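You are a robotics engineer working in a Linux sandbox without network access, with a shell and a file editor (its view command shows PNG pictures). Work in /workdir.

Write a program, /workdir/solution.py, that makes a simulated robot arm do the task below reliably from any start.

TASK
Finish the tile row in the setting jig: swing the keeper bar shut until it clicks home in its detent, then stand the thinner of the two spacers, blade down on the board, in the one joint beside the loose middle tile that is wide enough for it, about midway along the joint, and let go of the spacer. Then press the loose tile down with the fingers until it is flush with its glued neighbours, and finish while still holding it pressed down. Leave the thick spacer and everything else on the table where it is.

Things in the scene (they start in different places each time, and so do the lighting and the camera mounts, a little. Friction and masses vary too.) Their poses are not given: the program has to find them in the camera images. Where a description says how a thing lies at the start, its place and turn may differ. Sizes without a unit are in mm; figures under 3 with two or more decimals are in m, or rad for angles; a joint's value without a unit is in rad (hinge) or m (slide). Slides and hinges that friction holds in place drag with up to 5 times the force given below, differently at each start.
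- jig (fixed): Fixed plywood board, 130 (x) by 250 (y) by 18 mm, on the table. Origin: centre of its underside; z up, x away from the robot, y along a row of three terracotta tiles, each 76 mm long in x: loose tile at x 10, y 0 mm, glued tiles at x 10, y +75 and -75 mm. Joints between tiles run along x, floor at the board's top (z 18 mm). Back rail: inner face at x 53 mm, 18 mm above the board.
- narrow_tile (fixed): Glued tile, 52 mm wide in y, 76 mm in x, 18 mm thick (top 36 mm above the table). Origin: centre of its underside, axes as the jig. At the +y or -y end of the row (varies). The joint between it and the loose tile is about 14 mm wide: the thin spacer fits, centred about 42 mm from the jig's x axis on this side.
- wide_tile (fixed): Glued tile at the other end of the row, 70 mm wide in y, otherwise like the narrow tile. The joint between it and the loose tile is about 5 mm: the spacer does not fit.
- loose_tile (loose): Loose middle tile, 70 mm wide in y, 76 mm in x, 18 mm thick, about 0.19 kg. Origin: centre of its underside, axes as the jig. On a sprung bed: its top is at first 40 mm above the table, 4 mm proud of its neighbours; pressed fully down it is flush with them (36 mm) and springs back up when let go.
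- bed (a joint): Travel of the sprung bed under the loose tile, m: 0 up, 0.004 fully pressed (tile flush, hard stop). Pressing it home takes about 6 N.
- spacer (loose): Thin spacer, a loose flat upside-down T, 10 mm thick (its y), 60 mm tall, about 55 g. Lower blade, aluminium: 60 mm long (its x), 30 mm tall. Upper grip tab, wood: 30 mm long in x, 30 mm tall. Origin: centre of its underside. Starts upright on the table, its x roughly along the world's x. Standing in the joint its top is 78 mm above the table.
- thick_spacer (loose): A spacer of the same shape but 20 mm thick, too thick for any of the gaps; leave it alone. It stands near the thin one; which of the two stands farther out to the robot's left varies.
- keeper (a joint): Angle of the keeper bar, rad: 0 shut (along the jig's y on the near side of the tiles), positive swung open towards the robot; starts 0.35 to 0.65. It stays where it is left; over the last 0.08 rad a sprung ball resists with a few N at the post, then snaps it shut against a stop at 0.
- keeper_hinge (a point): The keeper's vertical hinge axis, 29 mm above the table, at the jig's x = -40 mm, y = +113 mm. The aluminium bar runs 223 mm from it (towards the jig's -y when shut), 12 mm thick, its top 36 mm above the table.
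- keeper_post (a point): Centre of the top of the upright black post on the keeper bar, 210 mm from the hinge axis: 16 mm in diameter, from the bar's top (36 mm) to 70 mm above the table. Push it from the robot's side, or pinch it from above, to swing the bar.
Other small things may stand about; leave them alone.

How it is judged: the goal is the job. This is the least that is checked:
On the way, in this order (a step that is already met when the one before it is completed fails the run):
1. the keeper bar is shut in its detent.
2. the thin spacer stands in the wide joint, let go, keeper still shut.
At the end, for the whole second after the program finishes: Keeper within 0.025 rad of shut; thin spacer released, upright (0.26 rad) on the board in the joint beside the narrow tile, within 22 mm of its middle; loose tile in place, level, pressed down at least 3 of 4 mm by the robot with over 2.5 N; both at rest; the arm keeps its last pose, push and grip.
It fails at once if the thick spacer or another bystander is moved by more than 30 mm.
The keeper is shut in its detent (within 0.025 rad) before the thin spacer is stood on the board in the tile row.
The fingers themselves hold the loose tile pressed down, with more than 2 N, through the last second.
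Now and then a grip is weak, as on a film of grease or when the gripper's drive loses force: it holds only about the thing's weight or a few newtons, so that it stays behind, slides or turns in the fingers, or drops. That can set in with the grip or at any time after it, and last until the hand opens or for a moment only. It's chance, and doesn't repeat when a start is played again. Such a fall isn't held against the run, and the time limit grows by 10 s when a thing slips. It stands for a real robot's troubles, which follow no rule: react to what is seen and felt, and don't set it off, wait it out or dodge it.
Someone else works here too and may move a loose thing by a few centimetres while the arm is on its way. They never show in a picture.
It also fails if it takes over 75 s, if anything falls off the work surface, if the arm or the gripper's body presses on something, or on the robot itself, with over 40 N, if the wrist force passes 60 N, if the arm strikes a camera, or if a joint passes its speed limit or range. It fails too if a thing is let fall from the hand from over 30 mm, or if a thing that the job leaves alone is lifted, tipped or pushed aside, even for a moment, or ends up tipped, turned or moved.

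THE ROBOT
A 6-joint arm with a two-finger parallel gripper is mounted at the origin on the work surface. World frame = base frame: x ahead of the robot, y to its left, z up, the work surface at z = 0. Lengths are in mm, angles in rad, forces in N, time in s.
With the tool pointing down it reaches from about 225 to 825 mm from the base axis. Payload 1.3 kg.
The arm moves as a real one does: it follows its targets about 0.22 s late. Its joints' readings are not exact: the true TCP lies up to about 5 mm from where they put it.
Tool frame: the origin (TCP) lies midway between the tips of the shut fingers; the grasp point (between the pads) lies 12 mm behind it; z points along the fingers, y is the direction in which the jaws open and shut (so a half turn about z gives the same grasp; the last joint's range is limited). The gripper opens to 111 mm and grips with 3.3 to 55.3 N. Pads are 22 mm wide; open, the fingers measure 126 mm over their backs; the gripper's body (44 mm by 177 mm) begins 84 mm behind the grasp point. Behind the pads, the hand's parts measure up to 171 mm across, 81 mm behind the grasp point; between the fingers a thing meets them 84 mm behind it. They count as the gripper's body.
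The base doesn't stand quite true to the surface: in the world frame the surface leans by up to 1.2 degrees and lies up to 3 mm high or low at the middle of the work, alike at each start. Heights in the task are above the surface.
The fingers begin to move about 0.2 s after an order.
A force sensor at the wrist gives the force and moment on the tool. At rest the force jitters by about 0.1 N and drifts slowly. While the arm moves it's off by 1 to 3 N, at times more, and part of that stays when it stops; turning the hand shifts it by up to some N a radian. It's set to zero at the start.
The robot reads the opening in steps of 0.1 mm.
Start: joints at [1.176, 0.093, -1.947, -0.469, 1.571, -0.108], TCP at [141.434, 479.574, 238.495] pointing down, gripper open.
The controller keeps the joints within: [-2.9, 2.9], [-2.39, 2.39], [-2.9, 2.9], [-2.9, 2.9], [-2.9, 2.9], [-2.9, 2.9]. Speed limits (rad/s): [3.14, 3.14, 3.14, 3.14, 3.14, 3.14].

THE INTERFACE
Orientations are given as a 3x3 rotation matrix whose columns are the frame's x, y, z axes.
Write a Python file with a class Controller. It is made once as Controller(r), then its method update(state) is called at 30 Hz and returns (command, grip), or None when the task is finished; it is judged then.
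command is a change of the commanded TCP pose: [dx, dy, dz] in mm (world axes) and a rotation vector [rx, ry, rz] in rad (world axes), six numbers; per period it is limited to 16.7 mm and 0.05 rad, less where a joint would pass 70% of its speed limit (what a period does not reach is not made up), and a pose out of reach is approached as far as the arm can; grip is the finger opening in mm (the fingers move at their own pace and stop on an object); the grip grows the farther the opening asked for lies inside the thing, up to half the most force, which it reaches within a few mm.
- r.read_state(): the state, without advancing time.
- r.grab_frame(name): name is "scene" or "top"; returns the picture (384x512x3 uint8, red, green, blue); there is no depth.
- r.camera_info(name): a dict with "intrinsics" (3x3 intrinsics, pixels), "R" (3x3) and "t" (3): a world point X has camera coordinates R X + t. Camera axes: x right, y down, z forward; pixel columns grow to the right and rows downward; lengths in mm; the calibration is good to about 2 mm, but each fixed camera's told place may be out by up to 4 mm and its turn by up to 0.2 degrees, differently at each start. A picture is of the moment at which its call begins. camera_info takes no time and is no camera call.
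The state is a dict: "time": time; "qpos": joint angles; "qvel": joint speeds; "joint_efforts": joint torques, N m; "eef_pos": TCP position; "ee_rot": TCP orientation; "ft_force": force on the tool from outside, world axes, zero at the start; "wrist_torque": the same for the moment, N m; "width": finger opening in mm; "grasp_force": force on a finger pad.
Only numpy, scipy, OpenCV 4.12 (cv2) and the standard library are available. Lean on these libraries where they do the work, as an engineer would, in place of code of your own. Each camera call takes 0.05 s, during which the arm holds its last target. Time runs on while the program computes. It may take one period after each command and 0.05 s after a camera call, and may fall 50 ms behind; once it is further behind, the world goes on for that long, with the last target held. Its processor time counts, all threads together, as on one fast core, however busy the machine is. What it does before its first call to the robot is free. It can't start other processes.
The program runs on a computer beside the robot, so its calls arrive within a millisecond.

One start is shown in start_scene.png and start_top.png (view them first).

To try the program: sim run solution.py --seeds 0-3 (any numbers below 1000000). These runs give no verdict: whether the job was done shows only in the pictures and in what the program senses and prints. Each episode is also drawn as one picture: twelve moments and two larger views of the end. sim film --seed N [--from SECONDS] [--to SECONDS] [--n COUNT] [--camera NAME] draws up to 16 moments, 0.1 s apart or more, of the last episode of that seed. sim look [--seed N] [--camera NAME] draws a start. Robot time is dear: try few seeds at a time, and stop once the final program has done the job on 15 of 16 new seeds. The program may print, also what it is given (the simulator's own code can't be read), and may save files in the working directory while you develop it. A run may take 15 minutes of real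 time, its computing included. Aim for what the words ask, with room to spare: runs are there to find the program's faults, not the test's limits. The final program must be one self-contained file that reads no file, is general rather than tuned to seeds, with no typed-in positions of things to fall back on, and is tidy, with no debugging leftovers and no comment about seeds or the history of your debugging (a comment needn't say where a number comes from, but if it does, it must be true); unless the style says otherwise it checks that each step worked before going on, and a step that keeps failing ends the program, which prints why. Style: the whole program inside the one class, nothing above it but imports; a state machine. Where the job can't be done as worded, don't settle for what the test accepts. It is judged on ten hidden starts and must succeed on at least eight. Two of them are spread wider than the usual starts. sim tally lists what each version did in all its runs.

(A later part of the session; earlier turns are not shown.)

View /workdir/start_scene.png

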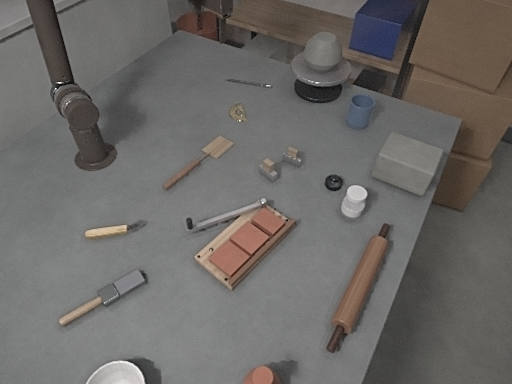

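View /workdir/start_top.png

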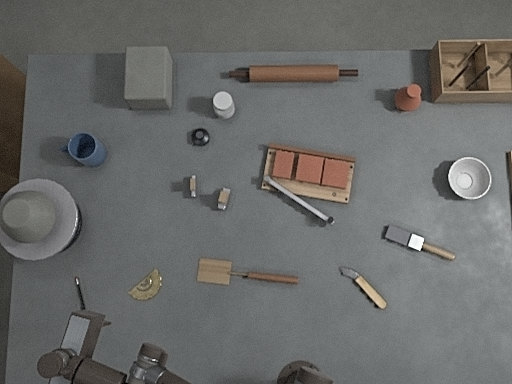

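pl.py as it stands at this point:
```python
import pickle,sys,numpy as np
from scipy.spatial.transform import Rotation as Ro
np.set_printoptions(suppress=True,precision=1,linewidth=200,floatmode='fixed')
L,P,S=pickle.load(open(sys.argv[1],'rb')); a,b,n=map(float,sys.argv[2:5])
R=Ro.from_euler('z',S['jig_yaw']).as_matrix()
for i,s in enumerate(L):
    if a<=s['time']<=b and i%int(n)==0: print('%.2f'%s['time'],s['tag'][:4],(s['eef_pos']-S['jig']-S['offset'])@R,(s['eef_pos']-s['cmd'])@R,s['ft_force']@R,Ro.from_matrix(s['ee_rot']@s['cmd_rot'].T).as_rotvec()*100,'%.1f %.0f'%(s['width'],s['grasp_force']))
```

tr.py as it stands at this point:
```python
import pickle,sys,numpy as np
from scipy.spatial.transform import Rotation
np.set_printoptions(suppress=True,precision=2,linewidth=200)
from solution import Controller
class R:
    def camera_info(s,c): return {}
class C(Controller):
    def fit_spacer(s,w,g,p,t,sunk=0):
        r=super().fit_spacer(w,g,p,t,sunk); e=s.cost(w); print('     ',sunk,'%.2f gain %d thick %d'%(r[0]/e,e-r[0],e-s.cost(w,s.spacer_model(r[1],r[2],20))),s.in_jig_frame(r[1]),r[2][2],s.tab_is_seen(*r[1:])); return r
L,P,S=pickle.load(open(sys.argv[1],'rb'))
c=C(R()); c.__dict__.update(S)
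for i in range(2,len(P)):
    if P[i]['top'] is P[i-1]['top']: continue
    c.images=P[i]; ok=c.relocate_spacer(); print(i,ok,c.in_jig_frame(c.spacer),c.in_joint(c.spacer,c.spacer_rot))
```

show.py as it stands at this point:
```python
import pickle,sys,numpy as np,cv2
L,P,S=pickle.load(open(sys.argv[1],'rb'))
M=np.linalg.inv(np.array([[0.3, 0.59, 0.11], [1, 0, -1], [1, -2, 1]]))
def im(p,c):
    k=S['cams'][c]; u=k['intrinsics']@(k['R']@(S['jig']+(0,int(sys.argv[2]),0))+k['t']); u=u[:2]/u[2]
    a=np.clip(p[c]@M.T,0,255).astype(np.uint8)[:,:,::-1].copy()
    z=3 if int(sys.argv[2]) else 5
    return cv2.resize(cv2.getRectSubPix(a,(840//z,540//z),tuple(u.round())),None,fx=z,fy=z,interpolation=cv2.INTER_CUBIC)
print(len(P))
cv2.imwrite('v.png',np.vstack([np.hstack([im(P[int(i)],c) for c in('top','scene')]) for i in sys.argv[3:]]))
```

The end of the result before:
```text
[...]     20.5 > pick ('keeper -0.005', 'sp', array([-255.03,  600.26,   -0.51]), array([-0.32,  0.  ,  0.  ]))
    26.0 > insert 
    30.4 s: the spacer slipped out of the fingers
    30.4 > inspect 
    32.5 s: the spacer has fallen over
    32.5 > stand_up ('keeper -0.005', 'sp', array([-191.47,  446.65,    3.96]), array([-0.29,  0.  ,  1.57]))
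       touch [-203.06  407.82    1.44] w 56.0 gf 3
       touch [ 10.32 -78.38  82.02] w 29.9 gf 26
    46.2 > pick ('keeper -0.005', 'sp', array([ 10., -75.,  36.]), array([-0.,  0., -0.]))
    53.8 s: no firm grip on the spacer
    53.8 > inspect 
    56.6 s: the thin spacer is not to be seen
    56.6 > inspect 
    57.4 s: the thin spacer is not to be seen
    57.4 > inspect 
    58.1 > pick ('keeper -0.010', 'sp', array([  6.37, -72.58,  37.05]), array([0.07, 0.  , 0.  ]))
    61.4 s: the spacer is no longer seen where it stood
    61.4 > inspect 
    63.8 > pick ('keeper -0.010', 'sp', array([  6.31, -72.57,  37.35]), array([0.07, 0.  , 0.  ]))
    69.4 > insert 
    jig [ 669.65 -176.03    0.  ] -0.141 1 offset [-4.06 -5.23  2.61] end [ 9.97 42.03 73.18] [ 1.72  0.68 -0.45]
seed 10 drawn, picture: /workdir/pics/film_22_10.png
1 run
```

```bash
cd /workdir; ls logs; python3 pl.py logs/5_* 35.5 41 4; echo; python3 pl.py logs/5_* 47.5 58 6; echo;  python3 pl.py logs/6_* 37 54 5; python3 tr.py logs/6_*; python3 show.py logs/6_* 0 4
```

View /workdir/v.png

```text
1_571.pkl
2_666.pkl
3_608.pkl
4_609.pkl
5_577.pkl
6_669.pkl
exp.pkl
35.58 stan [-135.6  321.7   16.5] [-1.0 -0.0  2.5] [-0.5  0.1  1.6] [-0.0  0.2  0.0] 56.0 0
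35.71 stan [-135.8  321.6   14.6] [-1.2 -0.0  2.5] [-0.5  0.2  1.8] [-0.0  0.2  0.0] 56.0 0
35.84 stan [-136.0  321.6   12.6] [-1.4 -0.0  2.4] [-1.0  0.0  2.0] [-0.0  0.3  0.0] 56.0 0
35.98 stan [-135.2  321.7   11.1] [-0.6  0.1  2.7] [-0.7  0.4  1.6] [0.0 0.1 0.0] 56.0 0
36.11 stan [-134.9  321.8    9.4] [-0.3  0.1  2.9] [-1.2  0.4  2.6] [0.0 0.1 0.0] 56.0 0
36.24 stan [-134.5  322.3    8.3] [0.0 0.6 3.6] [-1.3  0.3  3.9] [ 0.3 -0.1  0.1] 56.0 1
36.38 stan [-134.1  322.8    7.3] [0.5 1.1 4.6] [-1.9  0.3  5.4] [ 0.5 -0.4  0.2] 56.0 1
36.51 stan [-134.0  323.2    6.7] [ 0.1  0.4 -1.6] [-1.5  0.7  5.9] [ 0.7 -0.4  0.2] 56.0 1
36.64 stan [-134.4  323.7    6.2] [-0.4  0.9 -2.2] [-0.2  0.8  5.9] [0.7 0.0 0.2] 56.0 1
36.77 stan [-134.7  323.2    6.0] [-0.6  0.5 -2.3] [-0.5  0.9  5.3] [0.4 0.3 0.1] 56.0 1
36.91 stan [-134.9  322.8    5.8] [-0.8  0.0 -2.6] [-0.6  0.9  3.8] [-0.5  0.3  0.1] 56.0 1
37.04 stan [-135.1  322.6    5.8] [-1.0 -0.2 -2.6] [-0.8  0.3  2.7] [-0.7  0.4  0.1] 56.0 0
37.17 stan [-135.0  322.7    6.3] [-0.9 -0.0 -2.0] [-0.9  0.3  1.9] [-0.6  0.4  0.1] 56.0 0
37.31 stan [-134.5  322.5    7.2] [-0.4 -0.3 -1.2] [-0.9  0.1  1.7] [-0.3  0.3 -0.1] 56.0 0
37.44 stan [-133.7  321.5    7.7] [ 0.4 -1.3 -0.7] [-0.6 -0.0  1.9] [-0.2  0.2 -0.3] 56.0 0
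37.58 stan [-133.7  321.6    7.9] [ 0.4 -1.1 -0.4] [-0.7  0.3  1.9] [-0.1  0.2 -0.3] 56.0 0
37.71 stan [-133.7  321.7    8.0] [ 0.4 -1.1 -0.3] [-1.0  0.0  2.1] [-0.1  0.2 -0.2] 55.1 0
37.84 stan [-133.7  321.7    8.0] [ 0.4 -1.0 -0.3] [-0.6  0.0  1.8] [-0.0  0.1 -0.2] 48.0 0
37.98 stan [-133.6  321.7    8.2] [ 0.5 -1.0 -0.2] [-0.9  0.1  2.1] [-0.0  0.1 -0.2] 40.1 0
38.11 stan [-133.5  321.8    8.3] [ 0.6 -1.0 -0.1] [-0.6  0.0  2.0] [-0.0  0.0 -0.2] 32.0 0
38.24 stan [-133.5  321.8    8.2] [ 0.5 -1.0 -0.1] [-0.7  0.2  1.9] [-0.0  0.0 -0.2] 27.1 27
38.38 stan [-133.5  321.8    8.2] [ 0.5 -1.0 -0.1] [-0.7  0.2  1.7] [-0.0  0.0 -0.2] 27.0 27
38.51 stan [-133.5  321.8    8.3] [ 0.6 -0.9  0.0] [-0.8  0.3  1.8] [-0.0 -0.0 -0.2] 27.0 27
38.64 stan [-133.5  321.8    8.3] [ 0.6 -0.9  0.0] [-0.8  0.3  1.8] [-0.0 -0.0 -0.2] 27.0 27
38.77 stan [-133.5  321.8    8.3] [ 0.6 -0.9 -0.0] [-0.7  0.2  1.8] [-0.0 -0.0 -0.2] 27.0 27
38.91 stan [-133.5  321.8    8.3] [ 0.6 -0.9 -0.0] [-0.7  0.3  1.7] [-0.0 -0.0 -0.2] 27.0 27
39.04 stan [-133.5  321.8    8.3] [ 0.6 -0.9  0.0] [-0.8  0.2  1.8] [-0.0 -0.0 -0.2] 27.0 27
39.17 stan [-133.5  321.8    8.3] [ 0.6 -0.9  0.0] [-0.9  0.3  1.7] [-0.0 -0.0 -0.2] 27.0 27
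39.31 stan [-133.5  321.8    8.3] [ 0.6 -0.9  0.0] [-0.8  0.2  1.7] [-0.0 -0.0 -0.2] 27.0 27
39.44 stan [-133.5  321.8    8.3] [ 0.6 -1.0 -0.0] [-0.8  0.3  1.8] [-0.0 -0.0 -0.2] 27.0 27
39.58 stan [-133.5  321.8    8.3] [ 0.6 -0.9  0.0] [-0.8  0.3  1.8] [-0.0 -0.0 -0.2] 27.0 27
39.71 stan [-133.4  321.8    8.3] [ 0.6 -0.9  0.0] [-0.9  0.1  1.7] [-0.0 -0.0 -0.2] 27.0 27
39.84 stan [-133.5  321.8    8.3] [ 0.6 -0.9 -0.0] [-0.9  0.2  1.8] [-0.0 -0.0 -0.2] 27.0 27
39.98 stan [-133.5  321.8    8.3] [ 0.6 -0.9  0.0] [-0.9  0.1  1.8] [-0.0 -0.0 -0.2] 27.0 27
40.11 stan [-133.5  321.8    8.3] [ 0.6 -0.9 -0.0] [-0.9  0.1  1.9] [-0.0 -0.0 -0.2] 27.0 27
40.24 stan [-133.5  321.8    8.3] [ 0.6 -0.9  0.0] [-0.9  0.2  1.9] [-0.0 -0.0 -0.2] 27.0 27
40.38 stan [-133.5  321.8    8.3] [ 0.6 -1.0  0.0] [-0.9  0.3  1.7] [-0.0 -0.0 -0.2] 27.0 27
40.51 stan [-133.4  321.9    8.5] [ 0.7 -0.9  0.1] [-0.8  0.0  2.2] [ 0.0 -0.0 -0.2] 30.4 0
40.64 stan [-133.4  321.9    8.5] [ 0.7 -0.8  0.1] [-0.7  0.4  2.0] [ 0.0 -0.0 -0.2] 38.0 0
40.77 stan [-133.4  321.9    8.5] [ 0.7 -0.9  0.1] [-0.8  0.1  1.8] [ 0.0 -0.0 -0.2] 45.9 0
40.91 stan [-133.5  321.9    8.4] [ 0.6 -0.9  0.1] [-0.8  0.3  1.9] [ 0.0 -0.0 -0.2] 53.9 0

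47.67 stan [-136.4  322.5   29.5] [0.3 0.1 2.0] [-0.5  0.1  2.2] [-0.0 -0.1  0.1] 56.0 0
47.88 stan [-136.7  322.5   27.5] [0.1 0.1 2.8] [-0.5  0.4  2.1] [-0.0 -0.0  0.0] 56.0 0
48.08 stan [-136.9  322.4   24.7] [-0.2  0.0  2.8] [-0.4  0.4  2.1] [-0.0  0.0  0.0] 56.0 0
48.27 stan [-137.2  322.4   21.8] [-0.5  0.0  2.7] [-1.0  0.0  2.3] [-0.0  0.1  0.0] 56.0 0
48.48 stan [-137.6  322.4   18.9] [-0.9  0.0  2.6] [-0.7  0.7  2.2] [-0.0  0.2  0.0] 56.0 0
48.67 stan [-137.9  322.3   15.9] [-1.2 -0.0  2.5] [-0.9  0.6  1.9] [-0.0  0.2  0.0] 56.0 0
48.88 stan [-137.8  322.4   13.2] [-1.1 -0.0  2.5] [-0.6  0.3  1.9] [-0.0  0.2  0.0] 56.0 0
49.08 stan [-137.1  322.5   10.7] [-0.4  0.1  2.8] [-0.7  0.6  1.8] [0.0 0.1 0.0] 56.0 0
49.27 stan [-136.8  322.5    8.0] [-0.1  0.1  2.9] [-0.7  0.5  2.0] [0.0 0.0 0.0] 56.0 0
49.48 stan [-136.8  322.5    5.2] [-0.1  0.1  2.9] [-0.7  0.3  2.1] [0.0 0.0 0.0] 56.0 0
49.67 stan [-136.4  323.1    3.4] [0.3 0.7 3.9] [-1.4  0.1  4.0] [ 0.3 -0.2  0.1] 56.0 1
49.88 stan [-136.1  323.6    2.2] [ 0.2  0.3 -1.6] [-1.6  0.7  5.6] [ 0.5 -0.4  0.2] 56.0 1
50.08 stan [-136.6  324.0    1.9] [-0.3  0.7 -1.9] [-0.5  1.0  5.9] [0.7 0.1 0.1] 56.0 1
50.27 stan [-136.7  323.3    1.8] [-0.4  0.0 -2.0] [-0.3  1.2  4.7] [-0.3  0.2  0.1] 56.0 1
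50.48 stan [-136.8  323.0    1.9] [-0.5 -0.3 -2.0] [-0.6  0.8  2.8] [-0.6  0.3  0.0] 56.0 0
50.67 stan [-136.7  323.2    2.5] [-0.5 -0.1 -1.4] [-0.8  0.3  1.9] [-0.4  0.3 -0.0] 56.0 0
50.88 stan [-136.3  322.9    3.2] [ 0.0 -0.5 -0.7] [-0.5  0.3  1.9] [-0.2  0.2 -0.1] 56.0 0
51.08 stan [-135.9  322.4    3.5] [ 0.4 -0.9 -0.4] [-0.9  0.5  1.7] [-0.1  0.2 -0.2] 55.1 0
51.27 stan [-135.8  322.4    3.6] [ 0.4 -0.9 -0.3] [-0.7  0.4  1.6] [-0.1  0.1 -0.2] 44.1 0
51.48 stan [-135.7  322.5    3.8] [ 0.5 -0.8 -0.1] [-0.7  0.6  1.9] [-0.0  0.0 -0.2] 32.0 0
51.67 stan [-135.7  322.5    3.8] [ 0.5 -0.8 -0.1] [-0.7  0.3  1.6] [-0.0  0.0 -0.2] 29.9 26
51.88 stan [-135.1  322.5    6.1] [  1.1  -0.9 -18.6] [-1.1  1.1  1.8] [-0.0 -0.3 -0.2] 29.9 26
52.08 stan [-135.3  322.4   28.0] [  1.0  -0.9 -45.1] [-0.7  1.8  1.3] [-0.1 -0.1 -0.2] 29.9 26
52.27 stan [-136.3  322.4   70.8] [ -0.1  -0.9 -44.6] [0.1 1.8 0.8] [-0.0  0.1 -0.2] 29.9 26
52.48 stan [-137.7  322.4  108.6] [ -1.5  -0.9 -16.4] [-0.7  0.5  1.0] [ 0.0  0.0 -0.2] 29.9 26
52.67 stan [-138.1  322.3  121.4] [-4.6  3.6 -3.6] [-1.3  0.7  2.1] [ 2.9  0.1 -0.2] 29.9 26
52.88 stan [-133.5  316.4  123.5] [-10.3  15.3  -1.5] [-1.0  1.1  1.9] [10.1 -0.3 -0.3] 29.9 26
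53.08 stan [-123.5  299.9  123.2] [-17.1  27.5  -1.8] [-0.2 -0.3  1.2] [17.5 -0.7 -0.4] 29.9 26
53.27 stan [-107.3  272.8  122.4] [-22.4  37.0  -2.6] [-1.4  0.9  2.0] [23.3 -1.1 -0.5] 29.9 26
53.48 stan [-86.4 237.4 124.8] [-25.5  42.3  -0.2] [-1.2  0.6  0.7] [26.8 -1.8 -0.4] 29.9 26
53.67 stan [-63.2 198.9 126.3] [-26.0  44.1   1.3] [-1.5  0.6  1.0] [28.1 -2.0 -0.5] 29.9 26
53.88 stan [-40.7 160.5 125.5] [-24.4  41.3   0.5] [-1.4 -1.0 -1.6] [26.3 -1.7 -0.6] 29.9 26
54.08 stan [-20.4 124.8 125.1] [-19.9  32.6   0.1] [-1.5 -0.7 -2.1] [21.3 -1.3 -0.8] 29.9 26
54.27 stan [ -4.9  98.4 124.8] [-13.4  21.6  -0.2] [-0.5 -0.5 -2.2] [14.2 -0.8 -0.7] 29.9 26
54.48 stan [  4.3  84.5 124.7] [-6.0 10.8 -0.3] [-0.3 -1.4 -2.2] [ 6.3 -0.3 -0.3] 29.9 26
54.67 stan [  8.8  77.9 125.4] [-1.6  4.1  9.0] [-1.4 -1.7 -1.8] [ 1.8 -0.2  0.0] 29.9 26
54.88 stan [ 12.0  75.6 115.6] [ 1.6  1.8 22.9] [-1.5 -1.2 -1.2] [ 0.6 -0.4  0.0] 29.9 26
55.08 stan [11.1 74.5 96.5] [0.8 0.7 6.1] [-1.2 -1.7 -2.7] [ 0.3  0.0 -0.1] 29.9 26
55.27 stan [10.9 74.0 91.7] [0.6 0.2 1.3] [-0.3 -1.7 -2.3] [ 0.1 -0.1 -0.0] 29.9 26
55.48 stan [10.6 73.8 90.8] [0.3 0.1 1.8] [-0.5 -1.7 -2.2] [ 0.0 -0.1 -0.0] 29.9 26
55.67 stan [10.4 73.8 89.0] [ 0.1 -0.0  2.8] [-0.6 -1.8 -2.1] [ 0.0 -0.0 -0.0] 29.9 26
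55.88 stan [10.3 73.8 86.3] [ 0.0 -0.0  2.9] [-0.9 -1.6 -1.9] [ 0.0 -0.0 -0.0] 29.9 26
56.08 stan [10.4 73.7 83.6] [ 0.0 -0.1  2.9] [-0.9 -1.3 -1.9] [-0.0 -0.0 -0.0] 29.9 26
56.27 stan [10.3 73.7 80.7] [ 0.0 -0.1  2.9] [-1.0 -1.6 -1.3] [-0.0 -0.0 -0.0] 29.9 26
56.48 stan [11.5 73.1 80.2] [ 1.2 -0.7 -0.1] [-1.8 -1.0  2.2] [-0.6 -0.2  0.3] 29.8 26
56.67 stan [11.6 73.2 80.2] [ 1.2 -0.6 -0.1] [-1.8 -1.0  2.9] [-0.5 -0.3  0.2] 29.8 26
56.88 stan [11.3 72.9 80.3] [ 1.0 -0.8 -0.0] [ 0.2 -1.1  2.1] [-0.7 -0.2  0.1] 29.8 26
57.08 stan [11.2 72.9 80.2] [ 0.9 -0.9 -0.0] [ 0.2 -1.2  2.2] [-0.7 -0.1  0.1] 29.9 26
57.27 stan [11.1 73.2 80.2] [ 0.8 -0.6 -0.1] [ 0.9 -1.0  3.1] [-0.5 -0.1  0.1] 29.9 26
57.48 stan [ 5.6 76.6 73.0] [-4.8  2.9 -7.3] [-1.4 -2.8 -1.1] [ 1.9  1.1 -0.7] 36.1 0
57.67 stan [ 6.4 76.0 74.1] [-4.0  2.2 -6.2] [-0.3 -1.9 -0.2] [ 1.9  1.0 -0.7] 48.0 0
57.88 pick [ 6.0 76.3 74.1] [ -4.3   2.5 -11.8] [-0.8 -1.6 -2.0] [ 2.1  1.2 -0.6] 55.7 0

37.05 stan [-203.3  407.6   14.6] [-0.1  0.2  2.9] [0.5 0.5 0.3] [0.0 0.0 0.0] 56.0 0
37.22 stan [-203.3  407.6   12.3] [-0.1  0.2  2.9] [0.1 0.8 0.4] [-0.0  0.0  0.0] 56.0 0
37.38 stan [-203.3  407.6    9.9] [-0.1  0.2  2.9] [0.0 0.9 0.6] [0.0 0.0 0.0] 56.0 0
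37.55 stan [-203.3  407.6    7.6] [-0.1  0.2  2.9] [0.4 0.8 0.5] [0.0 0.0 0.0] 56.0 0
37.72 stan [-203.3  407.6    5.3] [-0.1  0.2  2.9] [0.1 0.7 0.1] [0.0 0.0 0.0] 56.0 0
37.88 stan [-203.3  407.6    3.0] [-0.1  0.2  2.9] [-0.0  0.8  0.4] [0.0 0.0 0.0] 56.0 0
38.05 stan [-203.1  407.8    1.5] [0.1 0.4 3.8] [-1.8 -0.9  3.0] [ 0.2 -0.2  0.0] 56.0 2
38.22 stan [-203.0  407.9    1.3] [ 0.1  0.1 -1.1] [-4.0 -3.8  7.2] [ 0.4 -0.3 -0.2] 56.0 4
38.38 stan [-203.0  407.9    1.3] [ 0.1  0.1 -1.2] [-3.9 -3.8  7.7] [ 0.5 -0.2 -0.2] 56.0 4
38.55 stan [-203.0  407.9    1.2] [ 0.1  0.1 -1.2] [-3.9 -4.1  8.7] [ 0.5 -0.2 -0.2] 56.0 4
38.72 stan [-203.0  407.9    1.2] [ 0.1  0.1 -1.2] [-3.9 -4.3  8.8] [ 0.5 -0.2 -0.2] 56.0 4
38.88 stan [-203.0  407.9    1.2] [ 0.1  0.1 -1.2] [-3.9 -4.3  8.9] [ 0.5 -0.2 -0.2] 56.0 4
39.05 stan [-203.0  407.9    1.2] [ 0.1  0.1 -1.2] [-3.8 -4.2  8.7] [ 0.5 -0.2 -0.2] 56.0 4
39.22 stan [-203.0  407.9    1.2] [ 0.1  0.1 -1.2] [-3.9 -4.1  8.9] [ 0.5 -0.2 -0.2] 56.0 4
39.38 stan [-203.0  407.9    1.2] [ 0.1  0.1 -1.2] [-4.0 -4.2  8.8] [ 0.5 -0.2 -0.2] 56.0 4
39.55 stan [-202.3  408.5    1.3] [ 0.7  0.7 -1.1] [-1.3 -2.6  6.1] [ 0.3 -0.7  0.6] 48.1 3
39.72 stan [-202.8  409.4    1.4] [ 0.2  1.5 -1.0] [0.4 0.3 4.2] [ 0.7 -0.5  0.9] 38.1 2
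39.88 stan [-202.4  408.5    1.5] [ 0.6  0.7 -0.9] [0.8 1.4 2.6] [ 0.2 -0.2  0.4] 30.1 27
40.05 stan [-202.5  408.4    1.5] [ 0.6  0.6 -1.5] [0.8 1.4 1.6] [-0.2 -0.2  0.2] 29.9 27
40.22 stan [-203.6  407.3    2.0] [ -0.6  -0.5 -21.6] [-0.5  0.5 -0.6] [-0.6  0.4  0.0] 29.9 27
40.38 stan [-203.1  406.2   18.6] [ -0.1  -1.6 -45.1] [ 0.1 -0.1 -1.1] [-0.7  0.5 -0.2] 29.9 27
40.55 stan [-202.2  406.3   53.1] [  0.9  -1.5 -50.8] [ 0.6  0.6 -1.0] [-0.7  0.3 -0.3] 29.9 27
40.72 stan [-202.1  406.6   91.2] [  1.0  -1.2 -33.1] [1.4 1.9 0.2] [-0.6  0.0 -0.2] 29.9 27
40.88 stan [-204.3  406.1  113.9] [ -1.4  -1.4 -11.1] [-0.0  0.2 -0.1] [-0.5  0.3 -0.2] 29.9 27
41.05 stan [-205.3  406.0  120.2] [-7.5 10.1 -4.8] [-0.3  0.7 -0.4] [ 3.1 -0.2 -0.6] 29.9 27
41.22 stan [-202.2  399.8  122.2] [-16.3  31.1  -2.8] [ 0.3  0.9 -0.3] [ 8.7 -1.9 -0.7] 29.9 27
41.38 stan [-192.8  379.1  122.1] [-25.0  51.6  -2.9] [-1.4 -1.0 -1.9] [14.2 -3.6 -1.2] 29.9 27
41.55 stan [-175.4  342.4  121.5] [-30.5  67.1  -3.5] [-0.8 -0.2 -1.7] [18.9 -5.2 -2.0] 29.9 27
41.72 stan [-153.1  294.3  120.9] [-34.4  78.8  -4.1] [ 1.7 -0.2 -1.1] [22.4 -6.4 -2.6] 29.9 27
41.88 stan [-126.5  237.9  125.9] [-35.5  85.6   0.9] [ 0.1 -0.9 -1.1] [24.5 -8.1 -2.8] 29.9 27
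42.05 stan [-99.6 178.4 126.3] [-36.0  88.4   1.3] [ 0.5  0.5 -0.2] [26.0 -8.2 -2.8] 29.9 27
42.22 stan [-71.9 116.2 126.0] [-33.4  83.3   1.0] [-0.4 -0.7  0.5] [24.9 -7.9 -2.6] 29.9 27
42.38 stan [-46.3  56.2 125.4] [-28.9  71.5   0.4] [-0.7  0.2 -0.2] [22.0 -6.8 -2.4] 29.9 27
42.55 stan [-24.8   3.5 124.3] [-23.2  54.8  -0.7] [-0.3 -1.8 -0.0] [17.9 -5.2 -2.0] 29.9 27
42.72 stan [ -7.7 -35.1 123.9] [-15.3  37.3  -1.1] [ 0.9 -1.5 -0.6] [12.6 -3.4 -1.1] 29.9 27
42.88 stan [  3.0 -59.9 123.5] [-7.0 17.8 -1.5] [ 0.4 -0.9 -0.9] [ 6.6 -1.6 -0.3] 29.9 27
43.05 stan [  8.0 -71.7 125.0] [-2.0  6.0  0.6] [-0.3 -1.1  0.1] [ 2.4 -0.6  0.1] 29.9 27
43.22 stan [  9.9 -75.4 123.9] [-0.1  2.3 16.2] [-0.1 -0.5 -0.2] [ 0.8 -0.4  0.1] 29.9 27
43.38 stan [ 10.6 -76.7 110.9] [ 0.6  1.0 19.9] [-0.4 -1.3  0.6] [ 0.4 -0.2  0.1] 29.9 27
43.55 stan [ 10.8 -77.3  96.3] [0.8 0.4 5.9] [-0.0 -0.9 -0.3] [ 0.2 -0.1  0.0] 29.9 27
43.72 stan [ 11.2 -77.7  92.7] [1.2 0.0 2.3] [ 0.1 -1.3 -0.3] [ 0.0 -0.3  0.0] 29.9 27
43.88 stan [ 11.3 -77.8  92.1] [ 1.3 -0.0  1.7] [ 0.2 -1.0 -0.2] [-0.0 -0.4 -0.0] 29.9 27
44.05 stan [ 10.9 -77.8  91.3] [ 0.9 -0.1  3.2] [-0.1 -1.3 -0.1] [-0.1 -0.3 -0.0] 29.9 27
44.22 stan [ 10.3 -77.7  88.8] [ 0.3 -0.0  3.1] [ 0.1 -1.3  0.4] [-0.0 -0.1 -0.0] 29.9 27
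44.38 stan [ 10.1 -77.7  86.4] [0.1 0.0 3.0] [-0.3 -1.5 -0.1] [-0.0 -0.0  0.0] 29.9 27
44.55 stan [ 10.0 -77.7  84.0] [ 0.0 -0.0  2.9] [-0.2 -1.2 -0.2] [-0.0 -0.0 -0.0] 29.9 27
44.72 stan [ 10.1 -77.9  82.1] [ 0.0 -0.2  3.3] [-0.3 -1.1  0.7] [-0.2  0.0  0.0] 29.9 27
44.88 stan [ 10.4 -78.5  82.0] [ 0.4 -0.8 -0.0] [-0.4 -0.5  3.2] [-0.7 -0.1  0.0] 29.9 26
45.05 stan [ 10.5 -78.6  81.9] [ 0.5 -0.8 -0.1] [-1.1 -0.6  4.2] [-0.8 -0.1  0.1] 29.9 26
45.22 stan [ 10.4 -78.4  81.9] [ 0.4 -0.6 -0.1] [ 0.4 -0.5  4.4] [-0.8  0.0  0.0] 29.9 26
45.38 stan [ 10.4 -77.5  81.8] [ 0.4  0.2 -0.2] [ 0.8 -1.1  4.5] [-0.9  0.2  0.2] 29.9 26
45.55 stan [ 10.5 -77.8  81.8] [ 0.5 -0.1 -0.2] [ 1.2 -0.8  6.0] [-0.7  0.2  0.1] 29.9 26
45.72 stan [ 10.4 -77.8  81.8] [ 0.4 -0.1 -0.2] [ 1.0 -0.8  5.2] [-0.4  0.1  0.1] 29.9 26
45.88 stan [  7.4 -75.2  71.9] [ -2.6   2.5 -10.1] [-1.0 -0.0 -2.5] [ 2.6 -0.6 -1.0] 34.1 0
46.05 stan [  7.2 -76.4  72.8] [-2.8  1.3 -9.3] [-0.4 -0.8 -0.5] [ 2.5 -0.5 -1.1] 44.0 0
46.22 stan [  7.5 -76.6  73.7] [-2.5  1.2 -8.4] [-0.0 -1.0 -0.1] [ 2.4 -0.6 -1.1] 53.9 0
46.38 pick [  7.6 -77.1  76.0] [ -2.4   0.6 -19.9] [ 0.1 -1.1  0.6] [ 2.0 -0.5 -0.9] 55.9 0
46.55 pick [  7.6 -78.5  89.8] [ -2.4  -0.8 -29.8] [ 0.0 -1.1  0.3] [ 1.0  0.0 -0.6] 44.3 0
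46.72 pick [  7.7 -79.2 110.8] [ -2.3  -1.5 -14.2] [ 0.8 -1.7  0.6] [ 0.5  0.1 -0.5] 42.0 0
46.88 pick [  8.7 -79.5 121.4] [-1.3 -1.8 -3.6] [-0.1 -1.2  0.6] [-0.6  1.3  1.7] 42.0 0
47.05 pick [  9.0 -78.6 123.2] [-1.0 -1.0 -1.8] [ 0.5 -1.3 -0.1] [-2.7  3.9  6.1] 42.0 0
47.22 pick [ 10.1 -75.1 123.4] [ 0.1  2.3 -1.6] [-0.3 -0.4  0.3] [-4.7  6.6 11.2] 42.0 0
47.38 pick [ 10.8 -72.8 123.4] [ 0.8  4.4 -1.6] [-0.2 -0.4 -0.2] [-6.5  9.0 15.8] 42.0 0
47.55 pick [ 11.0 -72.5 123.3] [ 1.0  4.4 -1.7] [ 0.5 -0.8  0.6] [-8.1 10.8 19.3] 42.0 0
47.72 pick [ 10.8 -72.4 123.2] [ 0.8  4.2 -1.8] [-0.8 -0.5  0.2] [-9.2 12.0 21.5] 42.0 0
47.88 pick [ 10.5 -72.3 123.2] [ 0.5  3.9 -1.8] [-0.1 -0.6  0.6] [-9.8 12.6 22.5] 42.0 0
48.05 pick [ 10.0 -72.3 123.2] [ 0.0  3.5 -1.8] [-0.2 -0.2 -1.0] [-9.8 12.6 22.2] 42.0 0
48.22 pick [  9.0 -73.3 123.2] [-1.0  2.3 -1.8] [ 0.2  0.6 -0.3] [-9.2 12.1 20.5] 42.0 0
48.38 pick [ 12.5 -73.8 127.9] [2.5 1.6 2.9] [0.3 1.2 0.4] [-8.5  9.8 17.8] 42.0 0
48.55 pick [ 12.2 -73.7 127.3] [2.2 1.5 2.3] [1.0 1.3 0.9] [-6.9  8.0 14.1] 42.0 0
48.72 pick [ 12.2 -73.7 127.5] [2.2 1.3 2.5] [ 1.0  0.4 -0.6] [-4.9  5.5  9.7] 42.0 0
48.88 pick [ 12.3 -73.5 127.5] [2.3 1.5 2.5] [1.2 1.3 0.0] [-2.6  2.5  4.8] 42.0 0
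49.05 pick [ 11.2 -74.0 125.8] [1.2 1.0 4.8] [1.3 1.5 0.6] [-0.9  0.6  1.4] 42.0 0
49.22 pick [ 10.5 -74.6 123.8] [0.5 0.4 2.9] [0.9 0.9 0.1] [-0.3  0.0  0.3] 42.0 0
49.38 pick [ 10.2 -75.4 123.3] [ 0.2 -0.4  5.0] [1.2 0.9 0.2] [-0.4 -0.1  0.1] 42.0 0
49.55 pick [ 10.3 -75.9 122.9] [ 0.3 -0.9 10.6] [1.2 1.0 0.4] [-0.6 -0.4 -0.0] 42.0 0
49.72 pick [ 10.4 -75.7 117.4] [ 0.4 -0.7 13.6] [1.4 1.4 0.2] [-0.4 -0.4 -0.0] 42.0 0
49.88 pick [ 10.1 -75.3 107.1] [ 0.1 -0.3 13.1] [1.2 0.9 0.3] [-0.2 -0.1 -0.0] 42.0 0
50.05 pick [ 10.0 -75.2  96.7] [-0.0 -0.2 12.3] [1.3 1.2 0.7] [-0.1 -0.0 -0.0] 42.0 0
50.22 pick [  9.9 -75.3  86.8] [-0.1 -0.3 10.6] [ 1.1  1.7 -0.2] [-0.1  0.1 -0.0] 42.0 0
50.38 pick [  9.9 -75.4  78.5] [-0.1 -0.4  7.6] [0.9 1.2 0.1] [-0.1  0.1 -0.0] 42.0 0
50.55 pick [  9.9 -75.3  72.6] [-0.1 -0.3  3.6] [1.1 1.6 0.5] [-0.1  0.1 -0.0] 42.0 0
50.72 pick [  9.9 -75.2  69.9] [-0.1 -0.2  0.9] [1.4 1.1 0.2] [-0.1  0.0 -0.0] 42.0 0
50.88 pick [ 10.0 -75.3  69.4] [ 0.0 -0.3  0.4] [1.2 0.9 0.1] [-0.1  0.0 -0.0] 37.8 0
51.05 pick [  9.9 -75.3  69.1] [-0.1 -0.3  0.1] [1.2 0.8 0.2] [-0.1  0.0 -0.0] 28.2 0
51.22 pick [ 10.0 -75.2  69.1] [-0.0 -0.2  0.1] [1.1 0.8 0.0] [-0.1  0.0 -0.0] 18.0 0
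51.38 pick [ 10.0 -75.2  69.1] [-0.0 -0.2  0.1] [0.9 1.0 0.6] [-0.0 -0.0 -0.0] 9.8 28
51.55 pick [ 10.0 -75.1  69.1] [ 0.0 -0.1  0.1] [1.2 1.0 0.5] [-0.0 -0.0 -0.0] 10.0 7
51.72 pick [ 10.0 -75.1  69.1] [ 0.0 -0.1  0.1] [1.2 1.0 0.7] [-0.0 -0.0 -0.0] 10.0 4
51.88 pick [ 10.0 -75.1  69.1] [ 0.0 -0.1  0.1] [1.1 1.1 0.5] [-0.0 -0.0 -0.0] 10.0 4
52.05 pick [ 10.0 -75.2  69.1] [ 0.0 -0.2  0.1] [1.2 1.0 0.5] [-0.0 -0.0 -0.0] 10.0 4
52.22 pick [ 10.0 -75.1  69.1] [ 0.0 -0.1  0.1] [1.2 0.9 0.5] [-0.0 -0.0 -0.0] 10.0 4
52.38 pick [ 10.0 -75.2  69.1] [ 0.0 -0.2  0.1] [1.2 0.9 0.4] [-0.0 -0.0 -0.0] 10.0 4
52.55 pick [ 10.0 -75.1  69.1] [ 0.0 -0.1  0.1] [1.2 0.9 0.4] [-0.0 -0.0 -0.0] 10.0 4
52.72 pick [ 10.0 -75.2  69.1] [ 0.0 -0.2  0.1] [1.3 1.0 0.6] [-0.0 -0.0 -0.0] 10.0 4
52.88 pick [ 10.0 -75.2  69.1] [ 0.0 -0.2  0.1] [1.2 0.8 0.5] [-0.0 -0.0 -0.0] 10.0 4
53.05 pick [ 10.0 -75.1  69.1] [ 0.0 -0.1  0.1] [1.3 1.0 0.5] [-0.0 -0.0 -0.0] 10.0 4
53.22 pick [ 10.0 -75.1  69.1] [ 0.0 -0.1  0.1] [1.4 0.9 0.5] [-0.0 -0.0 -0.0] 9.8 28
53.38 pick [ 10.1 -74.9  69.1] [0.1 0.1 0.1] [ 1.0  1.1 -0.0] [ 0.1 -0.1 -0.0] 16.1 0
53.55 pick [ 10.1 -74.8  69.1] [0.1 0.2 0.1] [1.1 1.2 0.4] [ 0.1 -0.1 -0.0] 25.9 0
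53.72 pick [ 10.1 -74.8  69.1] [0.1 0.2 0.1] [ 0.9  1.3 -0.1] [ 0.1 -0.1  0.0] 35.9 0
53.88 insp [ 10.1 -74.8  69.0] [ 0.1  0.2 -5.3] [1.1 1.2 0.1] [ 0.1 -0.1 -0.0] 41.7 0
      19 6.84 gain -542 thick -1521 [-2.05 45.11 15.55] [0. 0. 1.] False
      0 0.80 gain 389 thick 455 [-209.62  398.2    -3.25] [0. 0. 1.] False
      0 0.33 gain 1303 thick 1231 [-191.47  446.65    3.96] [0. 1. 0.] True
      0 0.65 gain 670 thick 862 [-208.09  445.03   22.84] [-1.  0.  0.] True
3 True [-191.47  446.65    3.96] False
      19 2.94 gain -545 thick -1540 [-1.52 44.09 16.65] [0. 0. 1.] False
      0 0.60 gain 2732 thick 2740 [  6.22 -72.47  37.22] [0. 0. 1.] True
      0 0.54 gain 3182 thick 3219 [ 19.51 -34.87  46.56] [0. 1. 0.] False
      0 0.68 gain 2189 thick 2444 [-18.85 -77.21  61.42] [-1.  0.  0.] True
4 False [-191.47  446.65    3.96] False
      19 2.96 gain -545 thick -1535 [-1.88 44.34 16.35] [0. 0. 1.] False
      0 0.61 gain 2716 thick 2736 [  6.13 -72.4   36.9 ] [0. 0. 1.] True
      0 0.53 gain 3237 thick 3276 [ 20.19 -35.19  46.71] [0. 1. 0.] False
      0 0.69 gain 2162 thick 2422 [-18.43 -78.23  63.86] [-1.  0.  0.] True
5 False [-191.47  446.65    3.96] False
      19 2.93 gain -540 thick -1524 [-1.91 44.46 16.11] [0. 0. 1.] False
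      0 0.60 gain 2746 thick 2737 [  6.37 -72.58  37.05] [0. 0. 1.] True
      0 0.53 gain 3219 thick 3259 [ 20.07 -35.33  46.84] [0. 1. 0.] False
      0 0.68 gain 2179 thick 2435 [-18.79 -77.5   61.85] [-1.  0.  0.] True
6 True [  6.37 -72.58  37.05] False
      19 2.91 gain -538 thick -1535 [-1.56 44.52 17.26] [0. 0. 1.] False
      0 0.60 gain 2736 thick 2726 [  6.31 -72.57  37.35] [0. 0. 1.] True
      0 0.53 gain 3218 thick 3253 [ 20.32 -35.22  47.14] [0. 1. 0.] False
      0 0.69 gain 2154 thick 2426 [-18.66 -77.83  62.99] [-1.  0.  0.] True
8 True [  6.31 -72.57  37.35] False
9
```

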